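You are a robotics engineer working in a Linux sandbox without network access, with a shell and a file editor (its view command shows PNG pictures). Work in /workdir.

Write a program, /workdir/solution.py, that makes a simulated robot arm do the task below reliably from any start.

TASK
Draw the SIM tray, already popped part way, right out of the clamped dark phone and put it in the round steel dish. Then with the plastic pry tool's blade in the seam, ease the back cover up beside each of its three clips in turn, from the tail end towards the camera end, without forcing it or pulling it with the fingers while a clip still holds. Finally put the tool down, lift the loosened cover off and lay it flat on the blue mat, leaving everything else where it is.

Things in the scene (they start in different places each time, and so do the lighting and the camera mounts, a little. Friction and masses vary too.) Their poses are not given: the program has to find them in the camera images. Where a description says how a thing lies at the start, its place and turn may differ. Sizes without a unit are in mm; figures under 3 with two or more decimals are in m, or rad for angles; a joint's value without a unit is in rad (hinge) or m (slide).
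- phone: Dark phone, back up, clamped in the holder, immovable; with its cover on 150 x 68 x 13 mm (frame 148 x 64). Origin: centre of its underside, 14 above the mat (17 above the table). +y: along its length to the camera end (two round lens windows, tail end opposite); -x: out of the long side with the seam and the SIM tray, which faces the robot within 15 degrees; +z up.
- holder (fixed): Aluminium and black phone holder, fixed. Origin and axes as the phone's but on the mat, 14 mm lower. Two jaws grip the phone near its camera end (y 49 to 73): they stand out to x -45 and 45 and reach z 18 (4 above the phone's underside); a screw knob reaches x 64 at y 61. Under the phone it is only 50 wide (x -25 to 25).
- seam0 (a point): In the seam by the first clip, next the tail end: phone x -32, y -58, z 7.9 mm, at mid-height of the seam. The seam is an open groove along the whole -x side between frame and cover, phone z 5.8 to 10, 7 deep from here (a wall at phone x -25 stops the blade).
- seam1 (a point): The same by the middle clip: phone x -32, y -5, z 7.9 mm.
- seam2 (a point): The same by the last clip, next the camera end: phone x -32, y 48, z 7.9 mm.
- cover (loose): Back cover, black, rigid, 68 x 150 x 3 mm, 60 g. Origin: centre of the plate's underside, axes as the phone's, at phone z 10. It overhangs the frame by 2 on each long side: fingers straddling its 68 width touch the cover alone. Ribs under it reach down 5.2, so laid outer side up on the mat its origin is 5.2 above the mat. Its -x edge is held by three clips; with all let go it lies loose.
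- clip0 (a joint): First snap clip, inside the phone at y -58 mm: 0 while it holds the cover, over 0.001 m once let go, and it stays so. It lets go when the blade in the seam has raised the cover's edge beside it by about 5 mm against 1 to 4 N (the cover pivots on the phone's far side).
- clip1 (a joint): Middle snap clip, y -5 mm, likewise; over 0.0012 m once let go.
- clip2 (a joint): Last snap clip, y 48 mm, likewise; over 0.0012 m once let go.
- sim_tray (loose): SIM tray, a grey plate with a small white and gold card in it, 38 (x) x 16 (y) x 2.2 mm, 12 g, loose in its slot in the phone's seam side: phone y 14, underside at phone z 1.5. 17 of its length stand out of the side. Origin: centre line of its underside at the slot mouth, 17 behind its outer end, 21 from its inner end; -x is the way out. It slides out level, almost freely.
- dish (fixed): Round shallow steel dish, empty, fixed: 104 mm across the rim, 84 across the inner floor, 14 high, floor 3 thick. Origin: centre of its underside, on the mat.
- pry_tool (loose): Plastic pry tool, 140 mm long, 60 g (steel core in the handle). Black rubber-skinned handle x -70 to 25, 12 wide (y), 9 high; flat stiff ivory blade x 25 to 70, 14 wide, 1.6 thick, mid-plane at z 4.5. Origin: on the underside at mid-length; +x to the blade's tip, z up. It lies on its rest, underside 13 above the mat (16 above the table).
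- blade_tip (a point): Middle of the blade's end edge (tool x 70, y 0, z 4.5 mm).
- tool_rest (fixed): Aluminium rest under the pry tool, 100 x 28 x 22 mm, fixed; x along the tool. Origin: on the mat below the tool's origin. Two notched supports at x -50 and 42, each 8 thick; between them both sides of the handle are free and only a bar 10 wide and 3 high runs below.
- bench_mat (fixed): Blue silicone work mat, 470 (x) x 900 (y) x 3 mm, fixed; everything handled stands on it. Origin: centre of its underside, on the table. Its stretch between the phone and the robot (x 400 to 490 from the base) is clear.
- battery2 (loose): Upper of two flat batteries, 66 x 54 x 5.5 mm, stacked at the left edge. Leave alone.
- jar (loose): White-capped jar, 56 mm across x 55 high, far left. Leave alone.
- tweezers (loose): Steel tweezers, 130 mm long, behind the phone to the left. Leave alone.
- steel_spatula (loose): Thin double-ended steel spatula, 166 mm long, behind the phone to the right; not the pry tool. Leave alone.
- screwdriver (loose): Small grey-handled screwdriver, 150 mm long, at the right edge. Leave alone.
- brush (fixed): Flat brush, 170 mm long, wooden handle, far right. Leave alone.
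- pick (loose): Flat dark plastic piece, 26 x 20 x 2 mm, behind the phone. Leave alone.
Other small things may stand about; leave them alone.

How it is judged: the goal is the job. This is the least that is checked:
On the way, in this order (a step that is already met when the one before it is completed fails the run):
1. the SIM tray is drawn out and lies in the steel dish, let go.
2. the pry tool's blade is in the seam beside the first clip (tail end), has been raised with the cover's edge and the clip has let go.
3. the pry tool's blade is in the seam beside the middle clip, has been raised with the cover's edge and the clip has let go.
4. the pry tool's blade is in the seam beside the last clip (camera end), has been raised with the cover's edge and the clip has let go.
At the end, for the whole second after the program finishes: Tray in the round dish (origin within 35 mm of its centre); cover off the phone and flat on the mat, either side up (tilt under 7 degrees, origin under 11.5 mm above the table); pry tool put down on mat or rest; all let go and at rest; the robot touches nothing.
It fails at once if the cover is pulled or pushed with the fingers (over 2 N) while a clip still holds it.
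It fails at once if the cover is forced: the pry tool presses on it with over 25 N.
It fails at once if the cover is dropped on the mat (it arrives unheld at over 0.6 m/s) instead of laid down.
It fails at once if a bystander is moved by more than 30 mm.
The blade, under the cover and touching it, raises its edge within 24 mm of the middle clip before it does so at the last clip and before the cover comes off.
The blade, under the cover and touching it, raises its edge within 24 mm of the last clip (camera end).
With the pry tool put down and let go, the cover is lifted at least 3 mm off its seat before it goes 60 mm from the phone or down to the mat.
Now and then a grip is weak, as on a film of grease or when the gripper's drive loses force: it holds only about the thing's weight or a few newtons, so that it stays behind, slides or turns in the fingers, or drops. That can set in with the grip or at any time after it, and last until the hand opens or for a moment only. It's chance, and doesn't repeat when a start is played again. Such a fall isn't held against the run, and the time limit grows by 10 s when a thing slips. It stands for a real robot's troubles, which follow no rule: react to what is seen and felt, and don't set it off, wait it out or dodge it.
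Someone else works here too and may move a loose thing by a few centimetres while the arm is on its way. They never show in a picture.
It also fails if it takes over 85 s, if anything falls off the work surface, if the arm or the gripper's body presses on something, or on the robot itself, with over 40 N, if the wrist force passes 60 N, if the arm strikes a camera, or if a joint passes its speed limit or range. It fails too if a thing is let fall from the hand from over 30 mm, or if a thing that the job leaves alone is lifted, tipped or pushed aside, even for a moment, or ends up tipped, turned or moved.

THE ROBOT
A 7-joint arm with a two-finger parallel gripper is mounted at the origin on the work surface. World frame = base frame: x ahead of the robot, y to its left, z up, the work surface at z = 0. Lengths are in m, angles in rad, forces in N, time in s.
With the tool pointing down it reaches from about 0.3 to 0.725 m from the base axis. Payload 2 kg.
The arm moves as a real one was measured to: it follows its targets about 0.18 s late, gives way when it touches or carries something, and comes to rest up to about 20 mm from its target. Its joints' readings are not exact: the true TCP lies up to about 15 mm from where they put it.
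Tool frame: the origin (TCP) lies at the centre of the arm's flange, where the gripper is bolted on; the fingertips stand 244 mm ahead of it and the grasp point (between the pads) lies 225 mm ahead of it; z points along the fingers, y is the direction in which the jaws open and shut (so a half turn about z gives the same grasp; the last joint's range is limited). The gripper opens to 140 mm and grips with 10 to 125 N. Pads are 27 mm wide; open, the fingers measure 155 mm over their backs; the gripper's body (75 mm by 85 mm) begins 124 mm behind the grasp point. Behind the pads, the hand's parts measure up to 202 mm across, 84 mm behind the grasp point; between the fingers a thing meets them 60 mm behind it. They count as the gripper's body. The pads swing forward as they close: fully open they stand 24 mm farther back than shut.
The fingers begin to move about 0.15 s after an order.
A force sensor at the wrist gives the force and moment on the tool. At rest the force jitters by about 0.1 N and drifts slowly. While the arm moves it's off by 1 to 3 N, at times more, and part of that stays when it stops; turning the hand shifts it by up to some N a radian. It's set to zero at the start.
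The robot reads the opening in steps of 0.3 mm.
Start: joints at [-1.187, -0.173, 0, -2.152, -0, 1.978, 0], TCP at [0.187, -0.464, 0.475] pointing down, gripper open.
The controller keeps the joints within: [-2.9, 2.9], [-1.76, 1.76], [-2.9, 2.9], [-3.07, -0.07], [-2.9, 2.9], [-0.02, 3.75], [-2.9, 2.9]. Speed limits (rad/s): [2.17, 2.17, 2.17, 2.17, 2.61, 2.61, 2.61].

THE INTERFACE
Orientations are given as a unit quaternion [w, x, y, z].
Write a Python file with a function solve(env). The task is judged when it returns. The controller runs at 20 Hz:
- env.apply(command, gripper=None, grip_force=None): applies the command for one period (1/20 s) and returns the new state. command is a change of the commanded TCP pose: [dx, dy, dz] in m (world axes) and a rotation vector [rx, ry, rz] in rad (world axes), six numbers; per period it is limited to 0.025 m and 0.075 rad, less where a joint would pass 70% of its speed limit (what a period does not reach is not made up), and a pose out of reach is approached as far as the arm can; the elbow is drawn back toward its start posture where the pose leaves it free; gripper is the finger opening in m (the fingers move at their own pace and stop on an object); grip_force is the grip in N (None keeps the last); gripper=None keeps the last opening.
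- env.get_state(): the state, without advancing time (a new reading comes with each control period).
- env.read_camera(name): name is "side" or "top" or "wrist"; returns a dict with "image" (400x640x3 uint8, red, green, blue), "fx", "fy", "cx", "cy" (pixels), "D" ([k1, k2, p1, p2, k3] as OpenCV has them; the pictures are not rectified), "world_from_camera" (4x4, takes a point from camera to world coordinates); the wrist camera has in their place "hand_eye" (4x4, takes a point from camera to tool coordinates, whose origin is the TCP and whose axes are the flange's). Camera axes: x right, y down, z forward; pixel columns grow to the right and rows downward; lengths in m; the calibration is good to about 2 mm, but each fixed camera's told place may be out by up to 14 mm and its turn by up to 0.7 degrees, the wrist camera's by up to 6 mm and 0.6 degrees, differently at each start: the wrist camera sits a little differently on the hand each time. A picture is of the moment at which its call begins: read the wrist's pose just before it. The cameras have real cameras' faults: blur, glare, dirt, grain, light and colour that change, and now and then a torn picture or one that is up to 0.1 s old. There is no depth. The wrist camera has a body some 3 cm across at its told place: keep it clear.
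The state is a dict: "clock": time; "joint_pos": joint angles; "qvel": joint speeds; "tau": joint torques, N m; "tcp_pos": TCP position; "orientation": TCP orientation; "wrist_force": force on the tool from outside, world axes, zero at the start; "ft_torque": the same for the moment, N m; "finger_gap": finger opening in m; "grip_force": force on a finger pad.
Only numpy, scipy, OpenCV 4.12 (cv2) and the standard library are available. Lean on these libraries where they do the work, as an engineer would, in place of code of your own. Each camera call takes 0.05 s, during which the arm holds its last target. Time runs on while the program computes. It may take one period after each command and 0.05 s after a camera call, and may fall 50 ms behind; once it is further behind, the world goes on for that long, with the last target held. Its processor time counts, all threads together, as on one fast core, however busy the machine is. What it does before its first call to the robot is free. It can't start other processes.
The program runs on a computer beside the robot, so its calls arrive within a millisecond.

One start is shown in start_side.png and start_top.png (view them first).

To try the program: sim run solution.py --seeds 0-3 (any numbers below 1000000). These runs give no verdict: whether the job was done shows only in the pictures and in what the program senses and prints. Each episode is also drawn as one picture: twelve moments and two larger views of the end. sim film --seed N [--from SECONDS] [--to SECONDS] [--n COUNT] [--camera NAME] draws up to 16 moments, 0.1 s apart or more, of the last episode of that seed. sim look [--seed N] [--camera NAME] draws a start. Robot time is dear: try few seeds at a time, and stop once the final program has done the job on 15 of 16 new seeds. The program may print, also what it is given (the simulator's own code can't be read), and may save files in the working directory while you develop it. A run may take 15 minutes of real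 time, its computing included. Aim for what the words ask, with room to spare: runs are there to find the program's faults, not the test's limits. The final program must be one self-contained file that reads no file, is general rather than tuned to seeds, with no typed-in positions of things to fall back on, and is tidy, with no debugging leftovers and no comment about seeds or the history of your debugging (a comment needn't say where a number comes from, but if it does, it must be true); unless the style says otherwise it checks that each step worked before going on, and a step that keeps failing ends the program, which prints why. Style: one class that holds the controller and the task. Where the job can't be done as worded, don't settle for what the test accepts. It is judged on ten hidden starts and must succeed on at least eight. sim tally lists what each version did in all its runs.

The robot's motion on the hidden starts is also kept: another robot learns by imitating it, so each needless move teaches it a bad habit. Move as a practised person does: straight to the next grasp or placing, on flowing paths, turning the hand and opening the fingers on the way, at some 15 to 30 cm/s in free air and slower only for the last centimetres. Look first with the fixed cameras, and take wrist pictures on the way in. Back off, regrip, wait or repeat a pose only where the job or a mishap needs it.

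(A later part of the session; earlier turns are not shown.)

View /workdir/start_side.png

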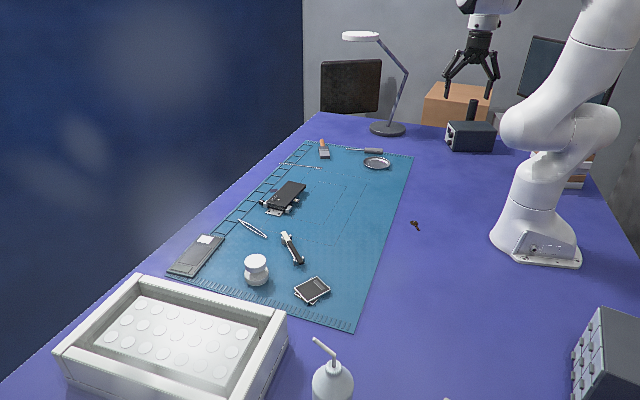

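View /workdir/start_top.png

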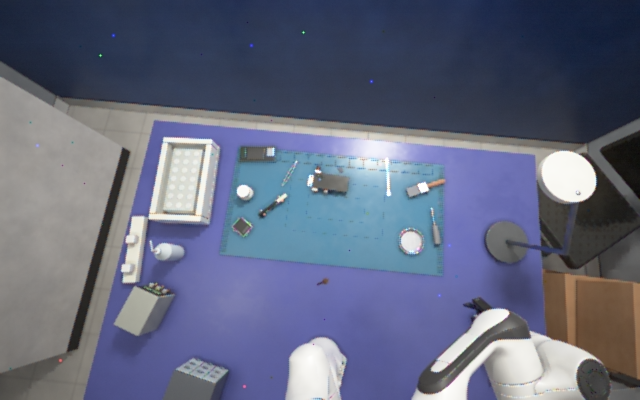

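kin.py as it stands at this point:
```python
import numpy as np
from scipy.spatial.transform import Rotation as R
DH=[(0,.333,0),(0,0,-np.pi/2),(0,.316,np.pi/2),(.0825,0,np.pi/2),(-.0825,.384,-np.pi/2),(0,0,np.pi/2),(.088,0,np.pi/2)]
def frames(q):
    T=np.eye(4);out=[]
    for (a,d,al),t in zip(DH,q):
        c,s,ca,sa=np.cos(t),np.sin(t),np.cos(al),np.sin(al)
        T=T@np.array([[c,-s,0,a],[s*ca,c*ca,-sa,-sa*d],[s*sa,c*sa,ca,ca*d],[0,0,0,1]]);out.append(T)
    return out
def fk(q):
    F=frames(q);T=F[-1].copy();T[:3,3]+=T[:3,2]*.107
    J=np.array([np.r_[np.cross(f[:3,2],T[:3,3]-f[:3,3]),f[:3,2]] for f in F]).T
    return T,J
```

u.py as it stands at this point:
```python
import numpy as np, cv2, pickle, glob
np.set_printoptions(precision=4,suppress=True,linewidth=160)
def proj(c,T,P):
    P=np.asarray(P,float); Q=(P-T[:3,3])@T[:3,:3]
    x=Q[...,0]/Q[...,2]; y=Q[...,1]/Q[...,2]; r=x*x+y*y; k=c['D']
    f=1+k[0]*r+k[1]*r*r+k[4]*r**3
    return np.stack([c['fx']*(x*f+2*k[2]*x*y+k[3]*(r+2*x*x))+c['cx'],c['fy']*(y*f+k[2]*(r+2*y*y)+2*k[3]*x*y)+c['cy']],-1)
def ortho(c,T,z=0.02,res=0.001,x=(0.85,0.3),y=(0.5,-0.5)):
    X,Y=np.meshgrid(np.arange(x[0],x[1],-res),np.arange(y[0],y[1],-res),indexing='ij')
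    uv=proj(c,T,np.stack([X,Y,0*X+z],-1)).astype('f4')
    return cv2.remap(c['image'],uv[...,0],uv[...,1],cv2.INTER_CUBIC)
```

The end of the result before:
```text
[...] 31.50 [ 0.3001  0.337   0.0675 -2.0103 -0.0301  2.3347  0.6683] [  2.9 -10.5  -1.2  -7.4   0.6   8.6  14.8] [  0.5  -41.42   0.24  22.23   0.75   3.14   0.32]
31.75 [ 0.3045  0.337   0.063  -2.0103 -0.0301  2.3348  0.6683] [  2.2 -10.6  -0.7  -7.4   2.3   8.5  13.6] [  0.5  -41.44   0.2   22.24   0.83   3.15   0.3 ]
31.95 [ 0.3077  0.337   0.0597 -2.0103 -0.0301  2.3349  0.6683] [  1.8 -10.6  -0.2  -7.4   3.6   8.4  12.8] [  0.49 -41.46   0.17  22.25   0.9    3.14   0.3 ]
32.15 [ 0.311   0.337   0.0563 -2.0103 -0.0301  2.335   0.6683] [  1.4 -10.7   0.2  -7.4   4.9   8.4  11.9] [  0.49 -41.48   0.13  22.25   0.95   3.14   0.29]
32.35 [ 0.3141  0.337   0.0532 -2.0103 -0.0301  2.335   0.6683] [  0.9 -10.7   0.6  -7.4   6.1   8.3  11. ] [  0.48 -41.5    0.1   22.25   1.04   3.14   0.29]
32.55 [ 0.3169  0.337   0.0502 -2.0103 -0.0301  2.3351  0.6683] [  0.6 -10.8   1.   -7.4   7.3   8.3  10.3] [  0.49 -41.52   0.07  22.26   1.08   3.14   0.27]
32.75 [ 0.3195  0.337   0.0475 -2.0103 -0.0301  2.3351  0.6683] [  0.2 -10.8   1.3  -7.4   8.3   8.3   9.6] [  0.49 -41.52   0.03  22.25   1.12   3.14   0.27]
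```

```bash
cd /workdir; cat > dyn.py <<'E'
from kin import *
M_=[4.970684,.646926,3.228604,3.587895,1.225946,1.666555,.735522]
C_=np.array([(0.003875,0.002081,-0.04762),(-0.003141,-0.02872,0.003495),(0.027518,0.039252,-0.066502),(-0.05317,0.104419,0.027454),(-0.011953,0.041065,-0.038437),(0.060149,-0.014117,-0.010517),(0.010517,-0.004252,0.061597)])
I_=np.array([(0.70337,0.70661,0.009117),(0.007962,0.02811,0.025995),(0.037242,0.036155,0.01083),(0.025853,0.019552,0.028323),(0.035549,0.029474,0.008627),(0.001964,0.004354,0.005433),(0.012516,0.010027,0.004815)])
def mg(q,mh=1.1):
    F=frames(q);M=np.zeros((7,7));g=np.zeros(7)
    Z=np.array([f[:3,2] for f in F]);O=np.array([f[:3,3] for f in F])
    for i,m,c,I in list(zip(range(7),M_,C_,I_))+[(6,mh,np.array([0,0,.18]),np.array([.005,.004,.002]))]:
        p=F[i][:3,:3]@c+O[i];Jv=np.cross(Z,p-O).T;Jw=Z.T.copy();Jv[:,i+1:]=0;Jw[:,i+1:]=0
        Rm=F[i][:3,:3];M+=m*Jv.T@Jv+Jw.T@Rm@np.diag(I)@Rm.T@Jw;g+=m*9.81*Jv[2]
    return M,g
Q0=np.array([-1.187,-0.173,0,-2.152,0,1.978,0])
def ik(q,p,Rm,ns=0.02):
    for it in range(3):
        T,J=fk(q);e=np.r_[p-T[:3,3],R.from_matrix(Rm@T[:3,:3].T).as_rotvec()];P=np.linalg.pinv(J)
        q=q+P@e+((np.eye(7)-P@J)@(Q0-q)*ns if it==0 else 0)
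    return q
E
cat > id1.py <<'E'
from u import *
from dyn import *
log,pics=pickle.load(open('d/p1.pkl','rb'))
q=np.array([l[0]['joint_pos'] for l in log]);qd=np.array([l[0]['qvel'] for l in log]);tau=np.array([l[0]['tau'] for l in log])
Js=[fk(x)[1] for x in q]; g0=np.array([mg(x,0)[1] for x in q]); g1=np.array([mg(x,1)[1] for x in q])-g0
print(np.std(np.diff(q[230:245],axis=0),0),np.std(qd[230:245],0))
for ns in [.016,.018,.02,.022]:
  qt=[];x=q[0]
  for l in log: x=ik(x,l[1],R.from_quat(l[2]).as_matrix(),ns);qt.append(x)
  qt=np.array(qt)
  if ns==.02: print((qt-q)[::25]*1e3)
  A=[];b=[]
  for k in range(4,len(q)):
    J=Js[k];e=qt[k]-q[k];v=qd[k]
    def cols(e): return [np.diag(e),(J[:3].T@J[:3]@e)[:,None],(J[3:].T@J[3:]@e)[:,None]]
    K=np.diag([40,30,50,25,35,25,10])+J.T@np.diag([400]*3+[15]*3)@J
    A.append(np.hstack(cols(e)+cols(-v)+[np.eye(7),g1[k][:,None],g0[k][:,None]]+[(K@(qt[k-d]-qt[k]))[:,None] for d in (1,2,3)]));b.append(tau[k])
  A=np.vstack(A);b=np.concatenate(b);x=np.linalg.lstsq(A,b,rcond=None)[0]
  print(ns,x,(A@x-b).reshape(-1,7).std(0))
E
python3 id1.py
```

```text
[0. 0. 0. 0. 0. 0. 0.] [0.0013 0.0014 0.0016 0.0013 0.0014 0.0013 0.0015]
0.016 [  0.7591  19.5922  -0.6979  32.2314  -3.6231  18.0711   2.5014  51.2586   0.6519  -0.808    0.192   -4.6535   4.9108 -12.9756   1.2496  -0.2406 -10.7676
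  -0.5098   0.5273   3.7112  -0.3363  -2.7451  -0.868   -0.2537   0.1433   1.545    1.0959   8.6682 -12.6403   5.7707] [0.5212 0.4643 0.4381 0.4062 0.3287 0.225  0.2901]
0.018 [  0.8064  19.704   -0.6697  32.1895  -3.6197  18.0665   2.5017  52.4361   0.669   -0.7443   0.2535  -4.6321   4.9077 -12.9696   1.2519  -0.2377 -10.5728
  -0.5039   0.5476   3.7676  -0.3493  -2.7926  -0.8679  -0.2643   0.1431   1.5583   1.0957   8.5738 -12.5222   5.7223] [0.5214 0.4609 0.4393 0.4061 0.3287 0.2241 0.2898]
[[   0.0623   -0.1141    0.0588   -0.0704    0.0098   -0.0497   -0.0354]
 [  39.4517   12.9232  102.3911  -17.4546   41.0566   51.8744  -57.2325]
 [-162.7676    8.1014  157.9183   22.9127   16.1656   -3.7968  -37.2172]
 [-270.4032   20.9716  276.9834  -25.7736   -2.4268   56.9844   10.7026]
 [-344.9801   -8.9843  348.4093   -4.1353    2.7703   10.9399   13.1108]
 [-390.6117   -0.0269  392.155    -3.0499  -31.1258   11.9374   38.1299]
 [-419.2833   -0.0338  420.8607   -3.0477  -31.1101   11.9167   38.1194]
 [-437.319    13.3557  438.6362   12.2453  -41.4063    6.5836   46.0421]
 [-449.634    14.1583  450.4229   13.169   -42.0046    5.6915   45.9487]
 [-456.6634   -0.0391  457.9655   -3.0492  -31.0911    9.433    35.8308]
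 [-461.0408   -7.4345  462.6944   -1.5035  -25.3527    1.3625   31.6761]
 [-463.8578  -12.4642  465.6548   -0.3984  -21.5152   -4.195    28.8951]
 [-465.8559   -0.0383  467.1374   -3.052   -31.0931    9.4348   35.8326]
 [-466.1834   -0.5364  469.021    -3.6238  -30.7199    9.564    37.2532]
 [-470.8613   -3.0419  473.4147   -6.4812  -28.8231   10.1989   37.1901]
 [-476.0991   -0.2167  473.2707   -3.2546  -30.6059    9.482    28.7945]
 [-476.3877   -0.0211  475.1894   -3.0147  -30.3703    9.4139   27.9668]
 [-514.4612   41.7994  506.025    61.5573  -75.7399  -45.2227 -247.8951]
 [-529.6251   26.0819  527.3563   28.7278  -87.165   -26.5353    3.6218]
 [-489.2414  101.385   454.0869  132.0443 -145.7967  -67.0975  345.5075]
 [-402.2425   22.4328  438.2709   34.021  -198.1525  -37.3342  148.6607]
 [-323.7866  -61.5654  408.7008  -81.1702 -180.58     -5.544   197.2025]
 [-353.9131   69.5319  437.6454   72.888  -148.4373  -57.9939  184.2644]
 [-424.7564   56.3125  456.3092   35.3451 -157.805   -44.818   121.7669]
 [-430.8974   56.016   455.5884   -1.5907 -237.0541    0.1894  173.4765]
 [-440.2109   37.3933  464.1664   -1.4274 -224.2544  -11.9758  165.0109]]
0.02 [  0.8499  19.8293  -0.6448  32.1538  -3.6174  18.066    2.503   53.569    0.6861  -0.6867   0.3156  -4.6135   4.9035 -12.9649   1.253   -0.2358 -10.4255
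  -0.4995   0.5664   3.8201  -0.3608  -2.8367  -0.8679  -0.274    0.1429   1.5705   1.0956   8.5003 -12.4295   5.6847] [0.5214 0.4576 0.4403 0.4061 0.3287 0.2232 0.2894]
0.022 [  0.8898  19.9617  -0.6228  32.1236  -3.6161  18.0682   2.5048  54.6353   0.7027  -0.6344   0.3768  -4.597    4.8988 -12.9611   1.2531  -0.2346 -10.3175
  -0.4964   0.5836   3.8684  -0.3711  -2.8772  -0.8679  -0.2829   0.1427   1.5815   1.0955   8.4438 -12.3576   5.6557] [0.5214 0.4546 0.4411 0.4061 0.3286 0.2224 0.289 ]
```

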